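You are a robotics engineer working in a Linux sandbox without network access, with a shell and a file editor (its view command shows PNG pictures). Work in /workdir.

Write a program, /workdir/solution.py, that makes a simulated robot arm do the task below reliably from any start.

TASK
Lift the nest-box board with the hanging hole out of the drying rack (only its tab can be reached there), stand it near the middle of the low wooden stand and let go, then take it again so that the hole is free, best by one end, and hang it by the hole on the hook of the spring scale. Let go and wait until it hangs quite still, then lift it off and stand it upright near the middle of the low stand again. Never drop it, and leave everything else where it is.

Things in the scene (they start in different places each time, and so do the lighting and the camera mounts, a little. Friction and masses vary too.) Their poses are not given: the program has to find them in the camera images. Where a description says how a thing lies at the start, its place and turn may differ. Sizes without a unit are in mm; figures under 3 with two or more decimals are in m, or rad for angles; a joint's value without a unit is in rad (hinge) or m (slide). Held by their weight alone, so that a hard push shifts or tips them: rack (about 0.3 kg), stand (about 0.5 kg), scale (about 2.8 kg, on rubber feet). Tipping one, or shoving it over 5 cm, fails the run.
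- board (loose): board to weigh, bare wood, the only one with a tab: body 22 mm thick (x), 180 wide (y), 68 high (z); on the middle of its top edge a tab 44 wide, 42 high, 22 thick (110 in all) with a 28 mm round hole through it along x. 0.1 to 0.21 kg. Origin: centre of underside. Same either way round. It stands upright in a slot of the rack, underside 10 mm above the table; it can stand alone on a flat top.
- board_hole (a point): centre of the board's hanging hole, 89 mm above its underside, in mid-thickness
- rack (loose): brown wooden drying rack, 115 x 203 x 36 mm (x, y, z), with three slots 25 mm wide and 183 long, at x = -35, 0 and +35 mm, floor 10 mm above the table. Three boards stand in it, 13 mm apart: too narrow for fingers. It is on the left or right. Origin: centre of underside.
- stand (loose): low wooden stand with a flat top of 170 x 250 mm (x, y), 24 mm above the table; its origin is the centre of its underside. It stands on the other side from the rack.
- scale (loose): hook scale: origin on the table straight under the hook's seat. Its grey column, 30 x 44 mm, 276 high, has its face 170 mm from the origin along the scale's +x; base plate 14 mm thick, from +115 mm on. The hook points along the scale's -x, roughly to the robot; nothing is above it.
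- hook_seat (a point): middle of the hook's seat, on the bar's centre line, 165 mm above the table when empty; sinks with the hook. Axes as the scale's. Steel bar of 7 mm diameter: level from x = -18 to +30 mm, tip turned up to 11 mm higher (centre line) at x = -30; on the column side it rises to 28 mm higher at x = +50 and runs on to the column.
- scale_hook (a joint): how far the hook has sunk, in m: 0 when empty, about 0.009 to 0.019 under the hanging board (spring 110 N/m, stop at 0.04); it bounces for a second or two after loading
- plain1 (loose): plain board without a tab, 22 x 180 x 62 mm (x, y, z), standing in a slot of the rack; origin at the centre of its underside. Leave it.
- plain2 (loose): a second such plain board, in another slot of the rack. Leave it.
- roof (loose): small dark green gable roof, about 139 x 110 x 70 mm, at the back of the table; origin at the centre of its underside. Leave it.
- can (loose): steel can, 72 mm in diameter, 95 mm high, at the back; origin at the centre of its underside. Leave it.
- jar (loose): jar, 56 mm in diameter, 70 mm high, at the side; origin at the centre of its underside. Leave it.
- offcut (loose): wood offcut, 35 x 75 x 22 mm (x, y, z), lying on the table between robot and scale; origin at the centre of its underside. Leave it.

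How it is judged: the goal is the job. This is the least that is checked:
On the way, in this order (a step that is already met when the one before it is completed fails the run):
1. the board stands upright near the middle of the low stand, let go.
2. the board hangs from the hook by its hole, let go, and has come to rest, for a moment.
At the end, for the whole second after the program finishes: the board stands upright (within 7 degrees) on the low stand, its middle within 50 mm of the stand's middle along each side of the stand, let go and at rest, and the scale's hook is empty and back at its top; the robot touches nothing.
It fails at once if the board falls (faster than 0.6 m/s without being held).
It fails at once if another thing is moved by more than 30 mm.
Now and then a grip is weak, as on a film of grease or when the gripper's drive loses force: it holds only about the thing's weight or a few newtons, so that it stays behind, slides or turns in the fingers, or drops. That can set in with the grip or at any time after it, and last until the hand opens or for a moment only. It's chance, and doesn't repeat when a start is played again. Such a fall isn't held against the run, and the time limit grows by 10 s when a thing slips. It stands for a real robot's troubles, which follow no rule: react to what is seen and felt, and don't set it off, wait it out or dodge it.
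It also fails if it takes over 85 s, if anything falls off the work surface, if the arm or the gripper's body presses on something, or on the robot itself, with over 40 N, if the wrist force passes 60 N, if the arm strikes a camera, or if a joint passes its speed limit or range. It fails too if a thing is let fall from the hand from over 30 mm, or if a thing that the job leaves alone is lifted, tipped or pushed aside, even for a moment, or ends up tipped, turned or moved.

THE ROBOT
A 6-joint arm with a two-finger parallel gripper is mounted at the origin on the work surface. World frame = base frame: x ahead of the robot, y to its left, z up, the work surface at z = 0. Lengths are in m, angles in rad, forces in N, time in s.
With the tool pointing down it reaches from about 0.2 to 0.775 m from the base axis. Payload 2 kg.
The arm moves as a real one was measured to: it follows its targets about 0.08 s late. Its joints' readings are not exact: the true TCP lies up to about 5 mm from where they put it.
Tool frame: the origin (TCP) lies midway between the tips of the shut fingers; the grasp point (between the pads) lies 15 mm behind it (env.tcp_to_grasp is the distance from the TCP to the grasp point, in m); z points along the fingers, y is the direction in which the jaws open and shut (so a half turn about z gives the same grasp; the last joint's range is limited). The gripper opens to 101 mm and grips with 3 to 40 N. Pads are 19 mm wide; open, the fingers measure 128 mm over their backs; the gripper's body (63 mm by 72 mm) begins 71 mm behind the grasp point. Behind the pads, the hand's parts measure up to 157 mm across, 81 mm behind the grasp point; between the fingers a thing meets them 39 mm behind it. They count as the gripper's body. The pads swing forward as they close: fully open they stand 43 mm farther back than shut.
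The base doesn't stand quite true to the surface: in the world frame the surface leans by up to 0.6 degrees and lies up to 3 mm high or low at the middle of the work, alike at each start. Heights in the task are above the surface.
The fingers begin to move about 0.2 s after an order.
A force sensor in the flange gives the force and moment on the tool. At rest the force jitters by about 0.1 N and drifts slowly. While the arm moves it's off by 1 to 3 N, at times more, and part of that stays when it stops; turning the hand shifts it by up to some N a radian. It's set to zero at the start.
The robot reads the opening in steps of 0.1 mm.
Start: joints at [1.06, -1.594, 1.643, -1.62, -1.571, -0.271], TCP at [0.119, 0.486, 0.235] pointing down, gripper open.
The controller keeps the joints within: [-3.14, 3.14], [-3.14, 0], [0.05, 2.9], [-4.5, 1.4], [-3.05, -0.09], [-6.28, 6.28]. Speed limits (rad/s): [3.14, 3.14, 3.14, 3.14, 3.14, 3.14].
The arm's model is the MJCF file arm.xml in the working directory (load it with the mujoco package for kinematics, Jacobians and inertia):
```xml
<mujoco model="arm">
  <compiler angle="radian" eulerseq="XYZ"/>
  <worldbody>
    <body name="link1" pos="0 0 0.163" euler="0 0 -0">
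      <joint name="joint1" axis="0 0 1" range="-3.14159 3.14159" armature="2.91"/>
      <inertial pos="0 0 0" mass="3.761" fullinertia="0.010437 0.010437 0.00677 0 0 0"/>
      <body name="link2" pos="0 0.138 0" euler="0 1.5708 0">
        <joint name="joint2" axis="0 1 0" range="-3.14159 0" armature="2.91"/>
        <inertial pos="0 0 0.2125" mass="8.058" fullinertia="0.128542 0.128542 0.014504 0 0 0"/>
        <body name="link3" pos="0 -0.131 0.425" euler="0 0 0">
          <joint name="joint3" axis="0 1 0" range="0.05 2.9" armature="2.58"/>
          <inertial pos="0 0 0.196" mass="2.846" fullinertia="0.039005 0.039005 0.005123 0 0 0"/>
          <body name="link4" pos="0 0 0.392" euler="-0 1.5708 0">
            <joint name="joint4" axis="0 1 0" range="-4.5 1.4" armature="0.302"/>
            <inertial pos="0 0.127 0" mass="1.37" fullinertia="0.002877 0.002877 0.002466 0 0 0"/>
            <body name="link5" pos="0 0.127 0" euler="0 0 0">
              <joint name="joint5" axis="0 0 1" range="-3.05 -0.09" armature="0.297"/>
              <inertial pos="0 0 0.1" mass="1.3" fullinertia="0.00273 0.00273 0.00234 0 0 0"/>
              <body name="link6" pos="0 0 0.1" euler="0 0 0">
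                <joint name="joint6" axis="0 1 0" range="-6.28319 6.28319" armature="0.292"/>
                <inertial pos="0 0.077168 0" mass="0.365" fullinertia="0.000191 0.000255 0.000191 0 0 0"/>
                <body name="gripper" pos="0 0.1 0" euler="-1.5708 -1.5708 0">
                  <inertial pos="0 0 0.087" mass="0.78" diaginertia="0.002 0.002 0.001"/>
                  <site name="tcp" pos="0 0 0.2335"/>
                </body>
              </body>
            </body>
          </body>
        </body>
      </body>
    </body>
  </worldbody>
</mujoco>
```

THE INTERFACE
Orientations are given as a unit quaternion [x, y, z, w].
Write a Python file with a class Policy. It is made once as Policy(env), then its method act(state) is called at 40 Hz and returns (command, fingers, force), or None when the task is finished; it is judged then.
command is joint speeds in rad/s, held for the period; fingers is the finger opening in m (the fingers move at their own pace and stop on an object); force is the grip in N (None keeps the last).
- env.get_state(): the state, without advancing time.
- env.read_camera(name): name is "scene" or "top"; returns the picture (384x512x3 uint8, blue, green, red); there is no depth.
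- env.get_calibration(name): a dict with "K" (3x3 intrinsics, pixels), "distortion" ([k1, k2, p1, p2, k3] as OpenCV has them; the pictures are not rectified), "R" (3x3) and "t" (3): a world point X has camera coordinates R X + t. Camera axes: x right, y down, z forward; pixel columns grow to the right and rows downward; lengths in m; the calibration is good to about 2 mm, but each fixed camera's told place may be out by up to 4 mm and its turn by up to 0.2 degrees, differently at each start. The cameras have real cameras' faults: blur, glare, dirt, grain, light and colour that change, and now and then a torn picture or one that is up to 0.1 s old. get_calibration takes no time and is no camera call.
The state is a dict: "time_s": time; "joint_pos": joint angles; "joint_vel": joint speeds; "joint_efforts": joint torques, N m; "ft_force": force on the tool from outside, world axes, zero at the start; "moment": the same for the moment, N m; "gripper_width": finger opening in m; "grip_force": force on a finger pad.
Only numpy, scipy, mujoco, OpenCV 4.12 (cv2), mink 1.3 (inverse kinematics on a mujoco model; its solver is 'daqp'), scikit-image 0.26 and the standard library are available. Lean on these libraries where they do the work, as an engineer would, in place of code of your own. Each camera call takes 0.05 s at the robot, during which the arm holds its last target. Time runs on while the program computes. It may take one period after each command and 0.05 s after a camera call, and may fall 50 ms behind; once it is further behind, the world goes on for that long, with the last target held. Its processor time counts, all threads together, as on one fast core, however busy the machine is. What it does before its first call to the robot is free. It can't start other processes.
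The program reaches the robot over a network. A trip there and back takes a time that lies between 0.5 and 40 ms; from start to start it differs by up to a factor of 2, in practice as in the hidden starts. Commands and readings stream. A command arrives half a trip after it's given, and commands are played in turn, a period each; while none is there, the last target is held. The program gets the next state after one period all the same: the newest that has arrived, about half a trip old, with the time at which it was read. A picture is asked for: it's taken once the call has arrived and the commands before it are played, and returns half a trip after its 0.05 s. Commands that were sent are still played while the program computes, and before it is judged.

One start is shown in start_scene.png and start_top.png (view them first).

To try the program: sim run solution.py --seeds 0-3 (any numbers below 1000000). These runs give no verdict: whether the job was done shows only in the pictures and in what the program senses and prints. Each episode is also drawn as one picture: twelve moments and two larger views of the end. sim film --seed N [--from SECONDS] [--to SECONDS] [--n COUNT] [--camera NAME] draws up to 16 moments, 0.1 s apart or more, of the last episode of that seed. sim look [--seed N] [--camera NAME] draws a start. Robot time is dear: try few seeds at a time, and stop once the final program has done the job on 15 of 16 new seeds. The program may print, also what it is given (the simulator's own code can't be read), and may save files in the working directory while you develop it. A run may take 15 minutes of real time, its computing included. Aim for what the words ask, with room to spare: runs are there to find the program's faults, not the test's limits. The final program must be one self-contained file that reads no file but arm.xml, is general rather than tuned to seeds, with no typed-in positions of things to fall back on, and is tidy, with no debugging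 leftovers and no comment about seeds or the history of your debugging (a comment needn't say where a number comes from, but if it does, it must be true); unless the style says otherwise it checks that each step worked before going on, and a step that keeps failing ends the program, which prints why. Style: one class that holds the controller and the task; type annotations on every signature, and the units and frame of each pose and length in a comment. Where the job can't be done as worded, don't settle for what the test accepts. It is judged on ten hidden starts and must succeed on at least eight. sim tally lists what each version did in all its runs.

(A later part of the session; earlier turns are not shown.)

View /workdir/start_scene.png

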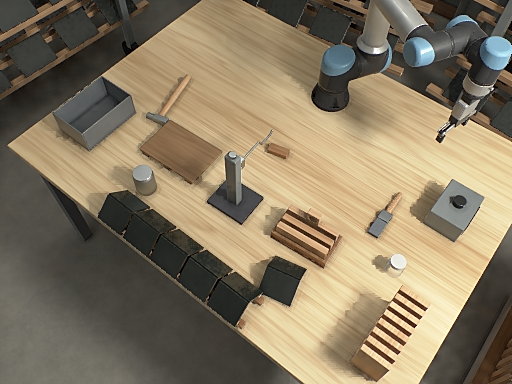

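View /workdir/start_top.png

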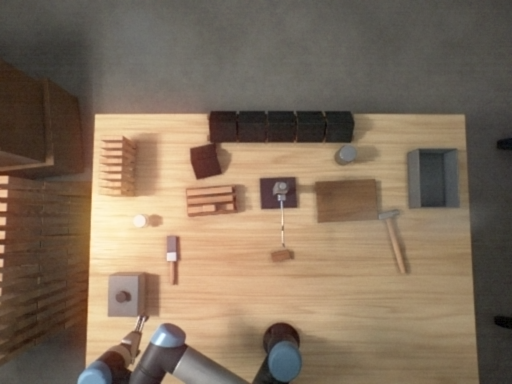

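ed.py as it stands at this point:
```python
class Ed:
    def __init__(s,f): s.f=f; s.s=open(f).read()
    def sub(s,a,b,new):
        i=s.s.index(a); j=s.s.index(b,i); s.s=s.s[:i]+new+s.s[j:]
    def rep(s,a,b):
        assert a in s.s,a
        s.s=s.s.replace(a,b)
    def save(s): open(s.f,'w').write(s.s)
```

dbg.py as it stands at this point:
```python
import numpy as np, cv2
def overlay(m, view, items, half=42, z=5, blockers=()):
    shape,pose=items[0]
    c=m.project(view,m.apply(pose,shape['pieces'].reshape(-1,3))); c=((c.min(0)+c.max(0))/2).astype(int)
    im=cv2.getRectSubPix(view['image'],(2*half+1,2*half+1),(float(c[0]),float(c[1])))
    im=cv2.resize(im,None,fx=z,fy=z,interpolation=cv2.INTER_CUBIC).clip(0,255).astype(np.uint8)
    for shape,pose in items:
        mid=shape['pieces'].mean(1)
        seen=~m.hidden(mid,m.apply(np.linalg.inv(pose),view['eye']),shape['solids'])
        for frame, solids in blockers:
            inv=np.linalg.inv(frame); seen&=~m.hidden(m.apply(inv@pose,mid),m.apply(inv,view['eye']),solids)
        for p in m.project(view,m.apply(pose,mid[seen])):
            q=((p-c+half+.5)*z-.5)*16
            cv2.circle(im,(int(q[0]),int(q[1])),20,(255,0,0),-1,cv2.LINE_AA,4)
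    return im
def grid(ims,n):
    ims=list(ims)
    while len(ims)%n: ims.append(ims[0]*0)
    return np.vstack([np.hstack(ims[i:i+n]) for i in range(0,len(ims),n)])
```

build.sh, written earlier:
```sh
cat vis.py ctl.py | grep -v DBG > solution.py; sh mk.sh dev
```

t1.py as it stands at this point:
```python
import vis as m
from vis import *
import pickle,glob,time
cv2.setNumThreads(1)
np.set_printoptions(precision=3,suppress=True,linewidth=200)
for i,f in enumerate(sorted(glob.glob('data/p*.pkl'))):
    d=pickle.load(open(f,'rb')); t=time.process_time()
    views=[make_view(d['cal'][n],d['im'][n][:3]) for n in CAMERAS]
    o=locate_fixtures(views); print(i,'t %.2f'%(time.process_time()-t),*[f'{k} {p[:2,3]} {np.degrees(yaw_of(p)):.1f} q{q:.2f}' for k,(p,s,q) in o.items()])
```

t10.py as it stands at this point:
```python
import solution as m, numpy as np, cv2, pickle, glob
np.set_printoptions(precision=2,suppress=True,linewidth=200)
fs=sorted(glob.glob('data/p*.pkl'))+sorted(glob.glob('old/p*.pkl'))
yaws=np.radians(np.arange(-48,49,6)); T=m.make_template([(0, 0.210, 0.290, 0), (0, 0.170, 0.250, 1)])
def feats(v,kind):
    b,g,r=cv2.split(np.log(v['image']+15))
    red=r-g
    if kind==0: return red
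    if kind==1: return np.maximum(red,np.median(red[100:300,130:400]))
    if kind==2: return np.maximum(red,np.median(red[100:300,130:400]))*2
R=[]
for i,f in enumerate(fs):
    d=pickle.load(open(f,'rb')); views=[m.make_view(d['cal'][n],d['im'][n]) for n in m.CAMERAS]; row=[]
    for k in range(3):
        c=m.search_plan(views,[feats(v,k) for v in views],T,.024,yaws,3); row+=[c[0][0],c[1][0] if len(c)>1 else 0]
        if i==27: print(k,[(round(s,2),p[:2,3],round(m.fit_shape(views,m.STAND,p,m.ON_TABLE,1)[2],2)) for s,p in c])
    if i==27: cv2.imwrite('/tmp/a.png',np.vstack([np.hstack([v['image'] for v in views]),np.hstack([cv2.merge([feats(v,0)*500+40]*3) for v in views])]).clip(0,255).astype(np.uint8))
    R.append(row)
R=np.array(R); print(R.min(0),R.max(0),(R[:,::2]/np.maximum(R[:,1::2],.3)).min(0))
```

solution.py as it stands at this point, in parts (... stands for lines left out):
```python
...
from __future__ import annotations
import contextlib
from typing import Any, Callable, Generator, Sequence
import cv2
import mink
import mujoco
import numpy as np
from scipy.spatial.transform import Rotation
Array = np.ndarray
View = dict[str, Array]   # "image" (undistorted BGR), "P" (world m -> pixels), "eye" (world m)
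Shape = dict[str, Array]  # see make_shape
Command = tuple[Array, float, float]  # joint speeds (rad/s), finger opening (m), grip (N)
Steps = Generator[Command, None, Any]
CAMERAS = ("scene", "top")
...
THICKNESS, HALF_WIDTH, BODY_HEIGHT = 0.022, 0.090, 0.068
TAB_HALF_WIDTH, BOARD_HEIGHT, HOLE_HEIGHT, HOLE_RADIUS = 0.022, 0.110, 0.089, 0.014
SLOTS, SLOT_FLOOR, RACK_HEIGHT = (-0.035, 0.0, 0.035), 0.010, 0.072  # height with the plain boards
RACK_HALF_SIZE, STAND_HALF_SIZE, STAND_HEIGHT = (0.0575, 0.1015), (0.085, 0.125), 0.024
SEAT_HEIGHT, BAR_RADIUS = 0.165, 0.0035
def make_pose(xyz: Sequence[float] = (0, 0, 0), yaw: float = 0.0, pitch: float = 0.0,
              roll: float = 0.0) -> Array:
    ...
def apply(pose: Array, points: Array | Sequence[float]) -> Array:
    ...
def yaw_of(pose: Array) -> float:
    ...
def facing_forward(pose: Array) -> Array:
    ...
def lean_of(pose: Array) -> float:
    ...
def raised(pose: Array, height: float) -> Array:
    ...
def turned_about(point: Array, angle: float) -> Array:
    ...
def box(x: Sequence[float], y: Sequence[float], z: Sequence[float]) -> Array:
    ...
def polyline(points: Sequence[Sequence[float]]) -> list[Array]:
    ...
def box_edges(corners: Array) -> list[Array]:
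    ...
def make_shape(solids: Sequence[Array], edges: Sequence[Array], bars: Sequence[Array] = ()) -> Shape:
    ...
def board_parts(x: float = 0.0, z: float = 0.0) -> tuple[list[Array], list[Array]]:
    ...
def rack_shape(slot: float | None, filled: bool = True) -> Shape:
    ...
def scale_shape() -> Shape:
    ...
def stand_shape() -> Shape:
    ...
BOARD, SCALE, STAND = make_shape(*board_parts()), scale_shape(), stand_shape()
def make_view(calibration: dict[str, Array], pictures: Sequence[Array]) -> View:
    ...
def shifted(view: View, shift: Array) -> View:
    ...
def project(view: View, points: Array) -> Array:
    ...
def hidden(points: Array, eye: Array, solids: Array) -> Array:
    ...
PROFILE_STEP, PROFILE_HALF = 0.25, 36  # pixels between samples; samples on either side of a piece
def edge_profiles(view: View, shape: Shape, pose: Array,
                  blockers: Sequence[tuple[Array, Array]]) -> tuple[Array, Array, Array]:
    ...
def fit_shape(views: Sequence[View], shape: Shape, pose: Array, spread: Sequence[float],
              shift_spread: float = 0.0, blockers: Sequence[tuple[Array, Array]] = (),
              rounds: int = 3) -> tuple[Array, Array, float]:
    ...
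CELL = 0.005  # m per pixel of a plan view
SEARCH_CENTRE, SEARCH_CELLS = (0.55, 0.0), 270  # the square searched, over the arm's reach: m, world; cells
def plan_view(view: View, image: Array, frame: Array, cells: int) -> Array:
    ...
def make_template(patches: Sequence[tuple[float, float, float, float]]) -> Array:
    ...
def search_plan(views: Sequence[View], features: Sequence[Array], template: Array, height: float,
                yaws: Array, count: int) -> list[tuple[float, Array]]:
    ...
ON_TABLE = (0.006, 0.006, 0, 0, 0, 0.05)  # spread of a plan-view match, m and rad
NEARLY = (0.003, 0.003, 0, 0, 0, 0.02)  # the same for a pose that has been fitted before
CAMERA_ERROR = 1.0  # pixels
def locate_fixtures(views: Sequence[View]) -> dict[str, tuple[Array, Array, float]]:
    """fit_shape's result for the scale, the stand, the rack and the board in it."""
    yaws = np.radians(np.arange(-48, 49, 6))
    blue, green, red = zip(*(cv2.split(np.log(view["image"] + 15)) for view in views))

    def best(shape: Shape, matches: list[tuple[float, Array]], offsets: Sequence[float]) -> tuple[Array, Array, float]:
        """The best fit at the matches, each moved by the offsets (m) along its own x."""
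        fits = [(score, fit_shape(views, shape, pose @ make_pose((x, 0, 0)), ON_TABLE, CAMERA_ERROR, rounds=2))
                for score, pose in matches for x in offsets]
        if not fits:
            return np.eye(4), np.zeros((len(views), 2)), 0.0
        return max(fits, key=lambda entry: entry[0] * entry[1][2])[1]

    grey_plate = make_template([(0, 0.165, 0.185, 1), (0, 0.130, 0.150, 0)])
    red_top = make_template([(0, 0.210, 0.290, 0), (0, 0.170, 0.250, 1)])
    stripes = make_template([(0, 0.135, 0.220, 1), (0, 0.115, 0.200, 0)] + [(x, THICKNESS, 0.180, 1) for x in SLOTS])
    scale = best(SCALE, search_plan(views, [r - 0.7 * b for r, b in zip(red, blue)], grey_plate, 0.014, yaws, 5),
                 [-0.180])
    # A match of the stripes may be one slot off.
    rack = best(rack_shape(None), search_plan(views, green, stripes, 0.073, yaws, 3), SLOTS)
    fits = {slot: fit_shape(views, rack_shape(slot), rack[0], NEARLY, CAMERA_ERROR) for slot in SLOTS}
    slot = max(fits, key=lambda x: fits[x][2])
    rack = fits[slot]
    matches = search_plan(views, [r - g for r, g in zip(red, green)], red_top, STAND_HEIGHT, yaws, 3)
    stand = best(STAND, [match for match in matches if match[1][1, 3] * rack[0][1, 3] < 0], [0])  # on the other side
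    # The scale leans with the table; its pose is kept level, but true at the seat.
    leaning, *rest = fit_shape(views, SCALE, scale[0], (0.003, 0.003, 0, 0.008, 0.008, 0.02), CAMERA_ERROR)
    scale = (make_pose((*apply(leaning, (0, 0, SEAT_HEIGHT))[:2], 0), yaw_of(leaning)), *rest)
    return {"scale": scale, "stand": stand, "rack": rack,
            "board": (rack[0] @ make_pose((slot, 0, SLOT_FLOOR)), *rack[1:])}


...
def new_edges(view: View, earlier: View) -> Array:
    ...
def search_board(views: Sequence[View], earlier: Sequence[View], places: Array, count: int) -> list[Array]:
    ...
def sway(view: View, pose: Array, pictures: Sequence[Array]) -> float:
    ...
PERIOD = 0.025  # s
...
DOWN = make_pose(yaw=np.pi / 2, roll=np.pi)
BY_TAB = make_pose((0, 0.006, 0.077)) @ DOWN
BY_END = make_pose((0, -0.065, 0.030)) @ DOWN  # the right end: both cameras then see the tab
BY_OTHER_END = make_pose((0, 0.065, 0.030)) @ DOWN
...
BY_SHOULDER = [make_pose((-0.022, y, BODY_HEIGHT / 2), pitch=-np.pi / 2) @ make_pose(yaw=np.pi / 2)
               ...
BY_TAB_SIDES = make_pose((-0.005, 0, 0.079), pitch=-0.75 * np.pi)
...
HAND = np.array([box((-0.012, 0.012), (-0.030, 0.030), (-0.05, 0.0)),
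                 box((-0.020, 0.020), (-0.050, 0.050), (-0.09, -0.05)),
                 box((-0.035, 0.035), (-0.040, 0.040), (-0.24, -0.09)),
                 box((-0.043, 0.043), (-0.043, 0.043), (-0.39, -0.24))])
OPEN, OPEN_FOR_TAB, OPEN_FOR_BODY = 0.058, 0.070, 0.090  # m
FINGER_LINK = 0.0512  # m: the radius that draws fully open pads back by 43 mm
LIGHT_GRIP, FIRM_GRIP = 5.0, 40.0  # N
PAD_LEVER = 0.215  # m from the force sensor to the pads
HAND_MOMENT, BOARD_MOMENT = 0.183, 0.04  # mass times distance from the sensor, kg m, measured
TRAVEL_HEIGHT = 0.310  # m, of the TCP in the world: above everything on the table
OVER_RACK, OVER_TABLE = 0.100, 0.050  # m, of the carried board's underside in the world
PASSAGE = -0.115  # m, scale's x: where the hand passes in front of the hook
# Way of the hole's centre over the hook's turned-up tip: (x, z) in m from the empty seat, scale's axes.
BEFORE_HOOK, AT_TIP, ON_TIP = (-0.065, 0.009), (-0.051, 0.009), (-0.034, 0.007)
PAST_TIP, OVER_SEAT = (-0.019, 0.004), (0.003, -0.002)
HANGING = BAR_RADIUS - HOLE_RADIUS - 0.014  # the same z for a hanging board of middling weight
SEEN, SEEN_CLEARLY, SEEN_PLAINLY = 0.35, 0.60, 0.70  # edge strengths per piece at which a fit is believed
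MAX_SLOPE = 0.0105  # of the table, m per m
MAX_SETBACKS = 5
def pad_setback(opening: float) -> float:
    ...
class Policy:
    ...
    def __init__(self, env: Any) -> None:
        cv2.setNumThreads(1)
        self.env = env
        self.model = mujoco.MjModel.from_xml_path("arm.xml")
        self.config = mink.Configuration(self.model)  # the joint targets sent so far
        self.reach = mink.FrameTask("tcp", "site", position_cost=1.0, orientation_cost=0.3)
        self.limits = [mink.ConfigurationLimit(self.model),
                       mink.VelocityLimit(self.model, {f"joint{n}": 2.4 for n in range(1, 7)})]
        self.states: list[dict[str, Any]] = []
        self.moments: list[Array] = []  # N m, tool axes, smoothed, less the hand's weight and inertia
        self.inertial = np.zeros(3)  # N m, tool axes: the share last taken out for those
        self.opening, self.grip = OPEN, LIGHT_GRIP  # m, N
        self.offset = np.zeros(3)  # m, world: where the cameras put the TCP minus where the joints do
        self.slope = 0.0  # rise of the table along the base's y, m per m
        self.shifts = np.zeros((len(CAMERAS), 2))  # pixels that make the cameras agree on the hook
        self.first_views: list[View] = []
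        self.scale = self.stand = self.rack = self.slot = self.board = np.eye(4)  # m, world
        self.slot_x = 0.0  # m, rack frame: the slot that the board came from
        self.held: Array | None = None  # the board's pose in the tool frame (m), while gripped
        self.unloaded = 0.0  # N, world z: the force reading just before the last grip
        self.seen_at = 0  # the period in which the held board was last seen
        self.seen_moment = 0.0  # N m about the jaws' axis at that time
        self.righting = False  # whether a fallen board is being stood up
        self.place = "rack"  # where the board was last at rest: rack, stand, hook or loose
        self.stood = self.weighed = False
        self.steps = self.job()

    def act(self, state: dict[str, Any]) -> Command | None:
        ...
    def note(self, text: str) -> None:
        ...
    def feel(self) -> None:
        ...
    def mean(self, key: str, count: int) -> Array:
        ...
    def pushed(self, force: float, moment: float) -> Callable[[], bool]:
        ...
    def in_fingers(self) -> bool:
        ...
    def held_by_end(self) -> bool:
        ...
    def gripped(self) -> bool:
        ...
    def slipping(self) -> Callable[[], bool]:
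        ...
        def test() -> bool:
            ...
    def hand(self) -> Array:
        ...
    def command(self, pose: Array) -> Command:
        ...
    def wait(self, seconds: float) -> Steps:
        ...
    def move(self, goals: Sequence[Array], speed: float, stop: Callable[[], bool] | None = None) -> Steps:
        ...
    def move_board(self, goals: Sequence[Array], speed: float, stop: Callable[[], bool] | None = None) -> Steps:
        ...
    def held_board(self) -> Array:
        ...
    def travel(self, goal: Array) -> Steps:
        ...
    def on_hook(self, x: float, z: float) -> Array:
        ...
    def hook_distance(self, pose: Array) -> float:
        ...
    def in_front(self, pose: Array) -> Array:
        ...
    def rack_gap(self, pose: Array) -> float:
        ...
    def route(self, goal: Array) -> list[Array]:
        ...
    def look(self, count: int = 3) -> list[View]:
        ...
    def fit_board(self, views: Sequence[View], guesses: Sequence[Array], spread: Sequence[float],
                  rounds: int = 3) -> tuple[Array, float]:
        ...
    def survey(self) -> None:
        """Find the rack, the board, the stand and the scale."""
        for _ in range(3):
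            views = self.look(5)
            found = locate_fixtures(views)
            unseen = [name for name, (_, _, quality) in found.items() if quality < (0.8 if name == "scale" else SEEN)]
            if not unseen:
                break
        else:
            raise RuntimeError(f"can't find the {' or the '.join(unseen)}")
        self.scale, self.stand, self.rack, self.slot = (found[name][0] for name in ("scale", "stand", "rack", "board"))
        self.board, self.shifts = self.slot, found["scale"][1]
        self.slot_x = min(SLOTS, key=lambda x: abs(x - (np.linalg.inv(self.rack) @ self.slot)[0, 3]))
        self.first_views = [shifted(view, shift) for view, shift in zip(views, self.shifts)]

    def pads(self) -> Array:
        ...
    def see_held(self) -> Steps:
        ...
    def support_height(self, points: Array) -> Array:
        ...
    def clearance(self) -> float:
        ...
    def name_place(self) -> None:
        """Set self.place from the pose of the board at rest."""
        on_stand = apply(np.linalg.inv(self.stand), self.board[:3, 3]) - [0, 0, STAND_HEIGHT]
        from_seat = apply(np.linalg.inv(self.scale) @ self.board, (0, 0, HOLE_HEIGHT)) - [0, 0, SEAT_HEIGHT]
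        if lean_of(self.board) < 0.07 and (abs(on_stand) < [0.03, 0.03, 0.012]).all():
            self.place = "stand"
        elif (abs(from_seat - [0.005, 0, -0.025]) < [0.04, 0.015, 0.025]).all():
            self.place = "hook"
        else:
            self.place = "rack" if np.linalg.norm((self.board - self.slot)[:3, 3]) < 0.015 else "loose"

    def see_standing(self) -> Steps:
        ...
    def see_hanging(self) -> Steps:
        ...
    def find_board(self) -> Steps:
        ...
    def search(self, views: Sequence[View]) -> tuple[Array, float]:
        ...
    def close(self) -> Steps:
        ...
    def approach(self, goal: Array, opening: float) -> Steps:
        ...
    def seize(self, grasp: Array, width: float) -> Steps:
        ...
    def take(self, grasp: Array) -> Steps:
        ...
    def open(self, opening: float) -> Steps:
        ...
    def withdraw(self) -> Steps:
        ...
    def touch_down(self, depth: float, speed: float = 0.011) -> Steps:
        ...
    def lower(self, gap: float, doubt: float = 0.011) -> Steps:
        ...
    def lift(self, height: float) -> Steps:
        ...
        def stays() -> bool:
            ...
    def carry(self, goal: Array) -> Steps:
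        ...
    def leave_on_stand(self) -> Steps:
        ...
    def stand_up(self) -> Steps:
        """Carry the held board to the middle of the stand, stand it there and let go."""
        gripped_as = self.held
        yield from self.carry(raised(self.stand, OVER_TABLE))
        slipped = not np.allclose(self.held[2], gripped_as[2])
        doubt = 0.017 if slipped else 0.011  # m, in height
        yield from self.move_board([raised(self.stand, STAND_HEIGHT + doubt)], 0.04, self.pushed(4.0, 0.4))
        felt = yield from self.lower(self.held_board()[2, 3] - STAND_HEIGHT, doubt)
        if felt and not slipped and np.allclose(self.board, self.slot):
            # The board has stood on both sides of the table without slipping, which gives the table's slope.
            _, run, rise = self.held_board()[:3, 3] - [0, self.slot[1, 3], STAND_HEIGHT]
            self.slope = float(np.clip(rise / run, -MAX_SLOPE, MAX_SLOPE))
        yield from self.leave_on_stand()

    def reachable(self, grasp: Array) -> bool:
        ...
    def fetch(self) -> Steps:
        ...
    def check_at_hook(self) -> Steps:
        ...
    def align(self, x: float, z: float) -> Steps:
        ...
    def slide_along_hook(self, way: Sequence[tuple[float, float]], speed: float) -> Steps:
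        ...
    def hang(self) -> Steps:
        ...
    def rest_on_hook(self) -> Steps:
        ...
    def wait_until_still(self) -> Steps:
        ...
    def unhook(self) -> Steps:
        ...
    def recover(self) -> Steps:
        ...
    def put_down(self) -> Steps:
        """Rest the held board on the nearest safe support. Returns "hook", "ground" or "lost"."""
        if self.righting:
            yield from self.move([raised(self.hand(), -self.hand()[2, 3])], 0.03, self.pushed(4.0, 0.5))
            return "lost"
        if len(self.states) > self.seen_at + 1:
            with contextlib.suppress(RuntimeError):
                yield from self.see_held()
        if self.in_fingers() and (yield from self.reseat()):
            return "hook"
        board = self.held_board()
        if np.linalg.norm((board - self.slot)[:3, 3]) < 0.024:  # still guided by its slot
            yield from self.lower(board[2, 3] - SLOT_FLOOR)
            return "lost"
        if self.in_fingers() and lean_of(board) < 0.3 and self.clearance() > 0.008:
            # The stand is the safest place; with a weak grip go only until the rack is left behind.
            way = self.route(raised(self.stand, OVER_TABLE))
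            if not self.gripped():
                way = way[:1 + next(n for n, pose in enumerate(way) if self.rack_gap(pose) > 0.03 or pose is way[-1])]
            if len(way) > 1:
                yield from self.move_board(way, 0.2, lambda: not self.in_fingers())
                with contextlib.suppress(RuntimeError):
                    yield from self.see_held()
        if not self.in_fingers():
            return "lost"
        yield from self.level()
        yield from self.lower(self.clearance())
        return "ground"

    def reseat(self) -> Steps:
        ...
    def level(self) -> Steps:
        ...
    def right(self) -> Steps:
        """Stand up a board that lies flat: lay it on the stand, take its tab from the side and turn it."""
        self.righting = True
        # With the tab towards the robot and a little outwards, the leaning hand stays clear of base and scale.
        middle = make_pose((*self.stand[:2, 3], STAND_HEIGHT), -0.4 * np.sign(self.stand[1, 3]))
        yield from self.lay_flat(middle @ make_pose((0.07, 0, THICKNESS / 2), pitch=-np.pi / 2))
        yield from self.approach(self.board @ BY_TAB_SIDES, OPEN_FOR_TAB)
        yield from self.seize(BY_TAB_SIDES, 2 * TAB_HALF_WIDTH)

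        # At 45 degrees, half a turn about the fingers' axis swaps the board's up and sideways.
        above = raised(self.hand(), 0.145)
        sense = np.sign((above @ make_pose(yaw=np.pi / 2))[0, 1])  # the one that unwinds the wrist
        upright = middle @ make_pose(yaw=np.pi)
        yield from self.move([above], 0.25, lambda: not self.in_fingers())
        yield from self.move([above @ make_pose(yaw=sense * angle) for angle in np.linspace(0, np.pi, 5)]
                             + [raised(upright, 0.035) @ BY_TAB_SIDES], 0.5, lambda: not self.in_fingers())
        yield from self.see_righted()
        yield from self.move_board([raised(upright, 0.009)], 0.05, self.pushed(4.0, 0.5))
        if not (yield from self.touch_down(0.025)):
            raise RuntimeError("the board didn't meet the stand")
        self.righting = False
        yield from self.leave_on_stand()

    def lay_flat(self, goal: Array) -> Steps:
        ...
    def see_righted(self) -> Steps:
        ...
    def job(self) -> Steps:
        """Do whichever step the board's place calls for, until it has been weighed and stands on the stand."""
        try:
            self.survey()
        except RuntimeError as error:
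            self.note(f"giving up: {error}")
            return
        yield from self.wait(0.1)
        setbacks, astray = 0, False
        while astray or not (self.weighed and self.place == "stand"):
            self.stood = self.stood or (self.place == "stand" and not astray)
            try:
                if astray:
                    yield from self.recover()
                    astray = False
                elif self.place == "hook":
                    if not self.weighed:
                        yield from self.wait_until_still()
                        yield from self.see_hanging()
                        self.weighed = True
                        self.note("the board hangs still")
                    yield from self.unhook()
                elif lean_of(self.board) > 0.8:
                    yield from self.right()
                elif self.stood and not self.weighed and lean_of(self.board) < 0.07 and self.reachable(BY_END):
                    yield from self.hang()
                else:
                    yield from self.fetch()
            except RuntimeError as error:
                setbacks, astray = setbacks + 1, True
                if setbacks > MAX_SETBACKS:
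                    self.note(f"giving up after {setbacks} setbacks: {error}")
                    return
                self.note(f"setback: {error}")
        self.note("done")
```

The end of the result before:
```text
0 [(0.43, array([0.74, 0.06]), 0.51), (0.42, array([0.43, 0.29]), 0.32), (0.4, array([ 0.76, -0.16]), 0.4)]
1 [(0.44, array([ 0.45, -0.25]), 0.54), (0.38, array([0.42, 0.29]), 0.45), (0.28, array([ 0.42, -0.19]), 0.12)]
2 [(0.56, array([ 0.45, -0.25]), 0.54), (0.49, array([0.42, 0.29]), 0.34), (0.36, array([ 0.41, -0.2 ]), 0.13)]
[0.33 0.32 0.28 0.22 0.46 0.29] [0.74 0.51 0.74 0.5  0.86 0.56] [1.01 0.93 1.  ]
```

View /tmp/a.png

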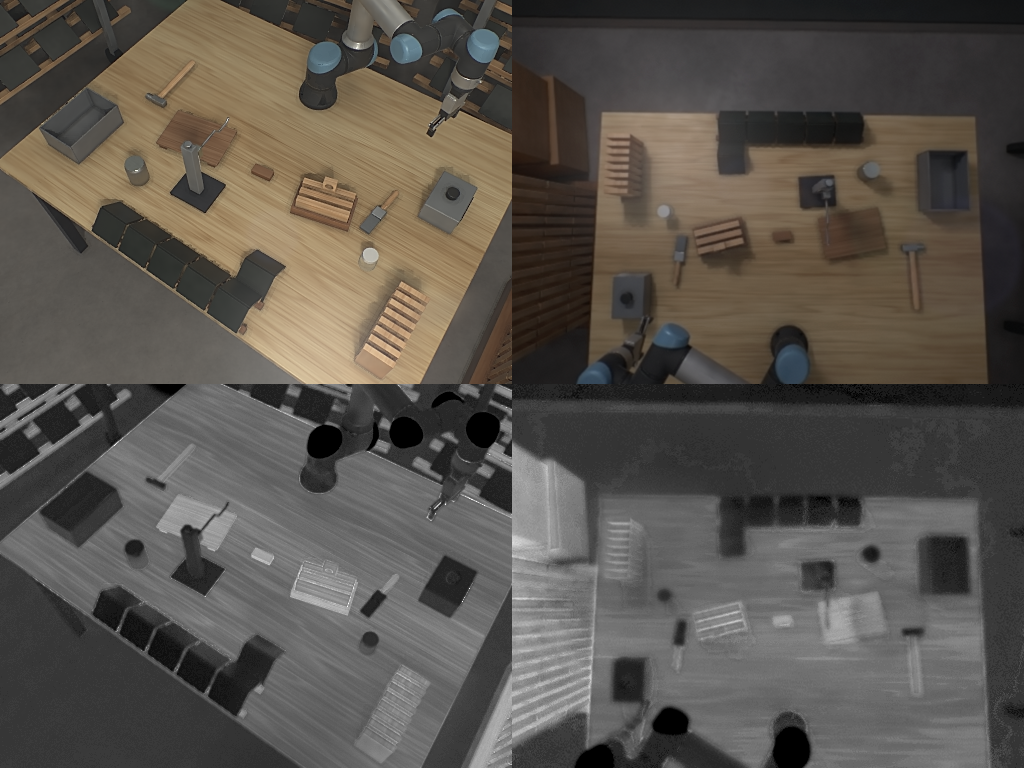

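```bash
cd /workdir; python - <<'E'
from ed import Ed
e=Ed('vis.py')
e.rep('''    matches = search_plan(views, [r - g for r, g in zip(red, green)], red_top, STAND_HEIGHT, yaws, 3)
''','''    # The stand is a little redder than the table, which fills the middle of each picture.
    redness = [5 * np.maximum(r - g, np.median((r - g)[100:-100, 130:-130])) for r, g in zip(red, green)]
    matches = search_plan(views, redness, red_top, STAND_HEIGHT, yaws, 3)
''')
e.save()
e=Ed('ctl.py')
e.rep("PASSAGE = -0.115","PASSAGE = -0.130")
e.rep("self.scale = self.stand = self.rack = self.slot = self.board = np.eye(4)  # m, world","self.scale = self.stand = self.rack = self.board = np.eye(4)  # m, world\n        self.slot = self.spot = np.eye(4)  # m, world: the board in its slot, and where it is to stand")
e.rep('''        self.slot_x = min(''','''        # The middle of the stand, or a little beside it if the hook would crowd the hand there.
        spots = [self.stand @ make_pose((0, np.sign(self.stand[1, 3]) * y, STAND_HEIGHT)) for y in (0, 0.01, 0.02)]
        self.spot = max(spots, key=lambda spot: min(self.hook_distance(spot @ BY_END), 0.09))
        self.slot_x = min(''')
e.rep("raised(self.stand, OVER_TABLE)","raised(self.spot, OVER_TABLE - STAND_HEIGHT)")
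e.rep("raised(self.stand, STAND_HEIGHT + doubt)","raised(self.spot, doubt)")
e.rep("make_pose((*self.stand[:2, 3], STAND_HEIGHT), -0.4","make_pose(self.spot[:3, 3], -0.4")
e.rep("[0.03, 0.03, 0.012]","[0.03, 0.035, 0.012]")
e.rep('''                elif self.stood and not self.weighed and lean_of(self.board) < 0.07 and self.reachable(BY_END):
''','''                elif self.place == "stand" or (self.stood and not self.weighed and lean_of(self.board) < 0.07
                                               and self.reachable(BY_END)):
''')
e.save()
E
sh build.sh; awk 'length>120{print FILENAME": "FNR": "length}' solution.py; python - <<'E'
import solution as m, numpy as np, cv2, pickle, glob
np.set_printoptions(precision=2,suppress=True,linewidth=200)
fs=sorted(glob.glob('data/p*.pkl'))+sorted(glob.glob('old/p*.pkl')); orig=m.search_plan; last=[]
def sp(*a):
    r=orig(*a); last.append(r); return r
m.search_plan=sp; R=[]
for i,f in enumerate(fs):
    d=pickle.load(open(f,'rb')); views=[m.make_view(d['cal'][n],d['im'][n]) for n in m.CAMERAS]; o=m.locate_fixtures(views)
    c=[(s,p) for s,p in last[-1] if p[1,3]*o['rack'][0][1,3]<0]; p=o['stand'][0]
    R.append((c[0][0],c[1][0] if len(c)>1 else 0,np.linalg.norm((c[0][1]-p)[:2,3])*1e3,o['stand'][2],*p[:2,3]))
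R=np.array(R); print(R.min(0),R.max(0),R[27])
E
grep -l . /dev/null; sim run dev.py --seeds 127,103 2>&1 | head -80
```

```text
[ 0.61  0.    0.71  0.54  0.35 -0.37] [0.92 0.44 8.31 1.4  0.61 0.4 ] [ 0.63  0.4   3.49  0.54  0.45 -0.25]
seed 127: ran (59.34 s, 1.92 s of it while the program computed)
  peaks (forces smoothed over 0.04 s; joint_speed as a share of its limit): {'wrist_N': 14.17, 'joint_speed': 0.57}
  printed:
      6.2 s  DBG closed [-0.   3.7 -0. ] w 0.0210 f 35.2
     11.5 s  DBG held q 0.77 slip q 0.79 slide [-6.   1.5  0.3] turn 0.0
     14.2 s  DBG lower felt True z 0.0190
     14.2 s  DBG slope 0.0094
     15.5 s  DBG standing q 0.73 [1.9 3.1 1.6] lean 0.7
     15.5 s  the board stands on the stand
     18.9 s  DBG closed [-0. -0. -0.] w 0.0212 f 34.6
     20.5 s  DBG held q 0.57 slip q 0.91 slide [ 1.8  1.  -1.6] turn -8.8
     20.5 s  setback: the board sagged in the fingers
     23.5 s  DBG standing q 0.78 [0.5 2.1 2.1] lean 0.7
     26.4 s  DBG closed [-0.  -0.1 -0. ] w 0.0212 f 34.8
     26.5 s  setback: the board didn't come along
     27.5 s  DBG held q 0.71 slip q 0.71 slide [-0.2  1.   0.9] turn -0.0
     29.5 s  DBG standing q 0.77 [0.6 0.8 1.5] lean 0.4
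     32.4 s  DBG closed [-0. -0. -0.] w 0.0212 f 34.7
     34.0 s  DBG held q 0.80 slip q 0.80 slide [0.6 0.7 1. ] turn 0.1
     36.7 s  DBG held q 0.62 slip q 0.63 slide [-1.2 -0.9  0.6] turn -0.0
     40.2 s  DBG held q 0.69 slip q 0.70 slide [ 0.7 -0.1  1.3] turn -0.0
     42.3 s  DBG sway 0.151
     43.2 s  DBG sway 0.083
     44.2 s  DBG sway 0.005
     45.3 s  DBG hanging q 0.82 [  2.9   2.3 -23.2] lean 0.8
     45.3 s  the board hangs still
     48.3 s  DBG closed [ 0.  -0.1 -0. ] w 0.0212 f 35.4
     50.0 s  DBG held q 0.69 slip q 0.68 slide [ 1.2 -0.2  0.7] turn 0.2
     54.6 s  DBG held q 0.75 slip q 0.77 slide [ 1.   0.5 -0.2] turn 0.1
     56.2 s  DBG lower felt True z 0.0303
     57.5 s  DBG standing q 0.77 [-2.1  0.5  1.6] lean 0.5
     57.5 s  the board stands on the stand
     57.5 s  done
    data/r1799227269748484157.pkl
seed 103: ran (48.36 s, 1.82 s of it while the program computed)
  peaks (forces smoothed over 0.04 s; joint_speed as a share of its limit): {'wrist_N': 11.34, 'joint_speed': 0.54}
  printed:
      6.7 s  DBG closed [-0.   0.5 -0. ] w 0.0212 f 34.6
     12.3 s  DBG held q 1.12 slip q 1.14 slide [ 0.3 -5.3 -0.7] turn -0.0
     13.9 s  DBG lower felt True z 0.0295
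     13.9 s  DBG slope 0.0098
     15.3 s  DBG standing q 1.08 [-2.3 -0.8  1.9] lean 0.8
     15.3 s  the board stands on the stand
     18.8 s  DBG closed [ 0.  -0.1 -0. ] w 0.0212 f 34.6
     20.4 s  DBG held q 1.21 slip q 1.22 slide [-1.8 -0.2  0.7] turn -0.1
     22.0 s  DBG suspect
     23.0 s  DBG held q 0.73 slip q 0.71 slide [ 1.2  3.3 -0.4] turn 0.0
     25.0 s  DBG held q 0.69 slip q 0.67 slide [ 0.4  0.1 -0.1] turn 0.1
     28.4 s  DBG held q 0.65 slip q 0.70 slide [-1.7 -1.2 -1. ] turn 0.0
     30.5 s  DBG sway 0.020
     31.4 s  DBG sway 0.002
     32.5 s  DBG hanging q 0.70 [  3.   -0.8 -22.6] lean 0.5
     32.5 s  the board hangs still
     35.3 s  DBG closed [-0. -0. -0.] w 0.0212 f 35.4
     37.0 s  DBG held q 0.70 slip q 0.71 slide [-0.2  1.  -1.2] turn -0.1
     40.5 s  DBG suspect
     41.4 s  DBG held q 0.70 slip q 0.71 slide [ 0.7 -2.9 -0.5] turn 0.1
     43.4 s  DBG held q 1.17 slip q 1.16 slide [-0.1  1.9  0.2] turn 0.2
     45.3 s  DBG lower felt True z 0.0270
     46.6 s  DBG standing q 1.09 [-2.1 -0.4  1.8] lean 0.9
     46.6 s  the board stands on the stand
     46.6 s  done
    data/r1799227243435094595.pkl
seed 103 drawn, picture: /workdir/pics/film_75_103.png
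seed 127 drawn, picture: /workdir/pics/film_75_127.png
2 run
```

```bash
cd /workdir; python - <<'E'
import dev as m, numpy as np, cv2, pickle, glob
np.set_printoptions(precision=1,suppress=True,linewidth=200)
ims=[]
for f in sorted(glob.glob('data/r*.pkl')):
    L=pickle.load(open(f,'rb')); slot=L['looks'][1]['board']
    sx=min(m.SLOTS,key=lambda x:abs(x-(np.linalg.inv(L['rack'])@slot)[0,3]))
    V=lambda lk:[{**x,'image':x['image'].astype(np.float32)} for x in lk['views']]
    a,b=V(L['looks'][0]),V(L['looks'][-1]); a=[{**x,'P':y['P']} for x,y in zip(a,b)]; out=[]
    for n,s0,s1 in(('rack',m.rack_shape(sx),m.rack_shape(sx,False)),('scale',m.SCALE,m.SCALE),('stand',m.STAND,m.STAND)):
        p=m.fit_shape(a[:1],s0,L[n],m.NEARLY)[0]; q=m.fit_shape(b[:1],s1,p,m.NEARLY)[0]; d=np.linalg.inv(p)@q
        out.append(f'{n} {d[:2,3]*1e3} {np.degrees(m.yaw_of(d)):.1f}')
    M=np.array(L['moments']); t=np.array([s['time_s'] for s in L['st']]); k=(t>3)&(t<8.5)&np.array([s['grip_force']>1 for s in L['st']])
    print(*out,'| side N at rack %.1f'%(np.abs(M[k,0]-M[k,0][-1]).max()/.215))
    d=a[0]['image']/a[0]['image'].mean()-b[0]['image']/b[0]['image'].mean(); ims.append(cv2.resize((128+d*150).clip(0,255).astype(np.uint8)[80:310,110:420],None,fx=2,fy=2))
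from dbg import grid
cv2.imwrite('/tmp/a.png',grid(ims[-6:],3))
E
```

View /tmp/a.png

```text
rack [-0.3 -0.9] 0.1 scale [-0.2 -0.3] 0.1 stand [-0.1  1.1] 0.0 | side N at rack 3.0
rack [-0.2 -0.5] 0.3 scale [-0.2  0. ] 0.2 stand [-0.   0.2] 0.1 | side N at rack 3.0
rack [0.1 0.3] 0.2 scale [-0.9  0.7] -0.2 stand [ 0.  -0.6] 0.0 | side N at rack 2.3
rack [-0.5 -0.2] -0.1 scale [-0.1 -0.1] 0.0 stand [0.  0.1] -0.1 | side N at rack 0.7
rack [-0.3 -0.6] -0.1 scale [0.7 0. ] -0.1 stand [ 0.  -0.1] 0.2 | side N at rack 2.3
rack [-0.1  0.4] -0.0 scale [-0.5 -0.2] 0.1 stand [-0.2 -0.8] 0.1 | side N at rack 1.0
rack [0.2 0. ] -0.1 scale [-0.   0.1] 0.1 stand [-1.1 -0.3] -0.1 | side N at rack 2.5
```

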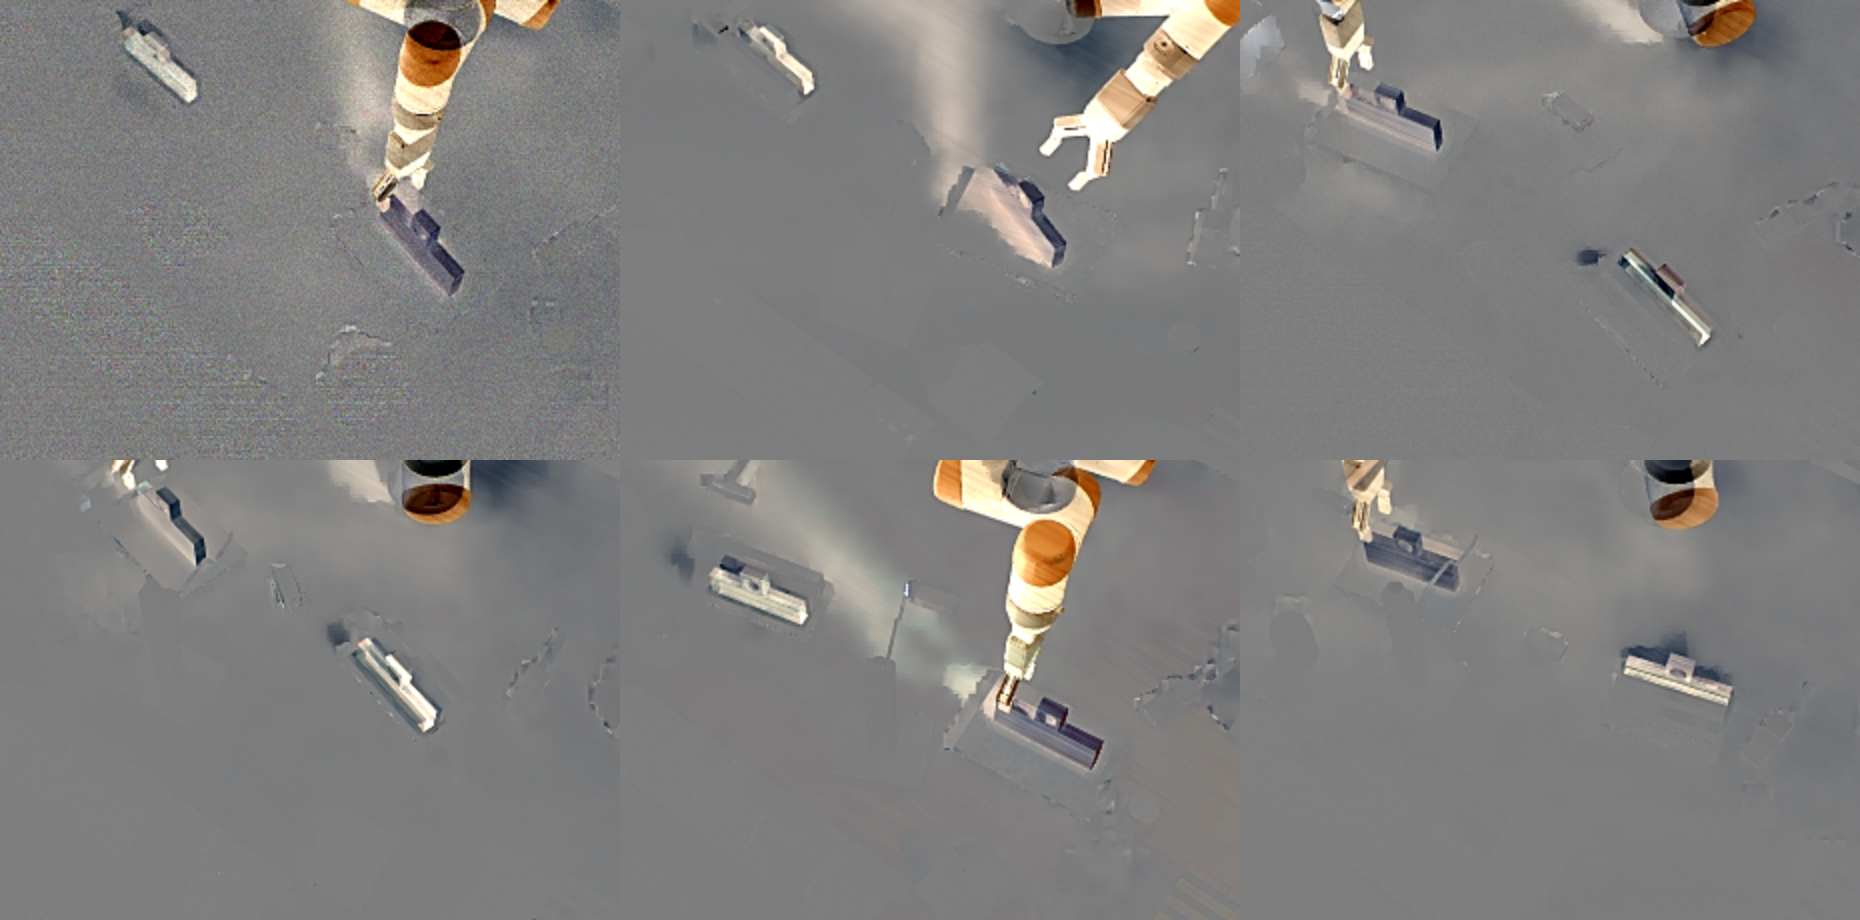

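```bash
cd /workdir; python - <<'E'
import ast,re
s=open('solution.py').read(); t=ast.parse(s)
for n in ast.walk(t):
    if isinstance(n,ast.FunctionDef):
        if n.returns is None or any(a.annotation is None and a.arg!='self' for a in n.args.args): print('unannotated',n.name)
        if len(re.findall(r'\b'+n.name+r'\b',s))<2: print('unused',n.name)
for w in set(re.findall(r'\b[A-Z][A-Z_]{3,}\b',s)):
    if len(re.findall(r'\b'+w+r'\b',s))<2: print('once',w)
E
grep -niE 'seed|dbg|debug' solution.py; sim run solution.py --seeds 2000-2007
```

```text
unused __init__
unused act
once INTER_AREA
once INTER_LINEAR
once TM_CCOEFF_NORMED
once WARP_INVERSE_MAP
seed 2000: ran (49.23 s, 1.78 s of it while the program computed)
  peaks (forces smoothed over 0.04 s; joint_speed as a share of its limit): {'wrist_N': 11.44, 'joint_speed': 0.54}
  printed:
     15.6 s  the board stands on the stand
     35.0 s  the board hangs still
     47.5 s  the board stands on the stand
     47.5 s  done
seed 2001: ran (50.61 s, 1.82 s of it while the program computed)
  peaks (forces smoothed over 0.04 s; joint_speed as a share of its limit): {'wrist_N': 46.69, 'joint_speed': 0.58}
  printed:
     15.7 s  the board stands on the stand
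     32.9 s  the board hangs still
     37.1 s  setback: the board caught on the hook
     48.9 s  done
seed 2002: ran (5.63 s, 2.01 s of it while the program computed)
  peaks (forces smoothed over 0.04 s; joint_speed as a share of its limit): {'wrist_N': 0.03, 'joint_speed': 0.0}
  printed:
      0.0 s  giving up: can't find the stand
seed 2003: ran (52.03 s, 1.75 s of it while the program computed)
  peaks (forces smoothed over 0.04 s; joint_speed as a share of its limit): {'wrist_N': 9.91, 'joint_speed': 0.52}
  printed:
     16.2 s  the board stands on the stand
     34.8 s  the board hangs still
     37.7 s  the grip is weak: gripping again
     50.3 s  the board stands on the stand
     50.3 s  done
seed 2004: ran (45.03 s, 1.49 s of it while the program computed)
  peaks (forces smoothed over 0.04 s; joint_speed as a share of its limit): {'wrist_N': 11.2, 'joint_speed': 0.34}
  printed:
     15.2 s  the board stands on the stand
     30.6 s  the board hangs still
     43.3 s  the board stands on the stand
     43.3 s  done
seed 2005: ran (51.63 s, 2.09 s of it while the program computed)
  peaks (forces smoothed over 0.04 s; joint_speed as a share of its limit): {'wrist_N': 12.79, 'joint_speed': 0.46}
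  printed:
     15.0 s  the board stands on the stand
     36.9 s  the board hangs still
     49.9 s  the board stands on the stand
     49.9 s  done
seed 2006: ran (43.45 s, 1.5 s of it while the program computed)
  peaks (forces smoothed over 0.04 s; joint_speed as a share of its limit): {'wrist_N': 10.44, 'joint_speed': 0.34}
  printed:
     14.7 s  the board stands on the stand
     29.6 s  the board hangs still
     41.8 s  the board stands on the stand
     41.8 s  done
seed 2007: ran (48.3 s, 1.46 s of it while the program computed)
  peaks (forces smoothed over 0.04 s; joint_speed as a share of its limit): {'wrist_N': 25.99, 'joint_speed': 0.54}
  printed:
     14.6 s  the board stands on the stand
     18.6 s  the grip is weak: gripping again
     33.3 s  the board hangs still
     46.5 s  the board stands on the stand
     46.5 s  done
seed 2000 drawn, picture: /workdir/pics/film_83_2000.png
seed 2001 drawn, picture: /workdir/pics/film_83_2001.png
seed 2003 drawn, picture: /workdir/pics/film_83_2003.png
seed 2004 drawn, picture: /workdir/pics/film_83_2004.png
seed 2005 drawn, picture: /workdir/pics/film_83_2005.png
seed 2006 drawn, picture: /workdir/pics/film_83_2006.png
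seed 2007 drawn, picture: /workdir/pics/film_83_2007.png
8 run
```

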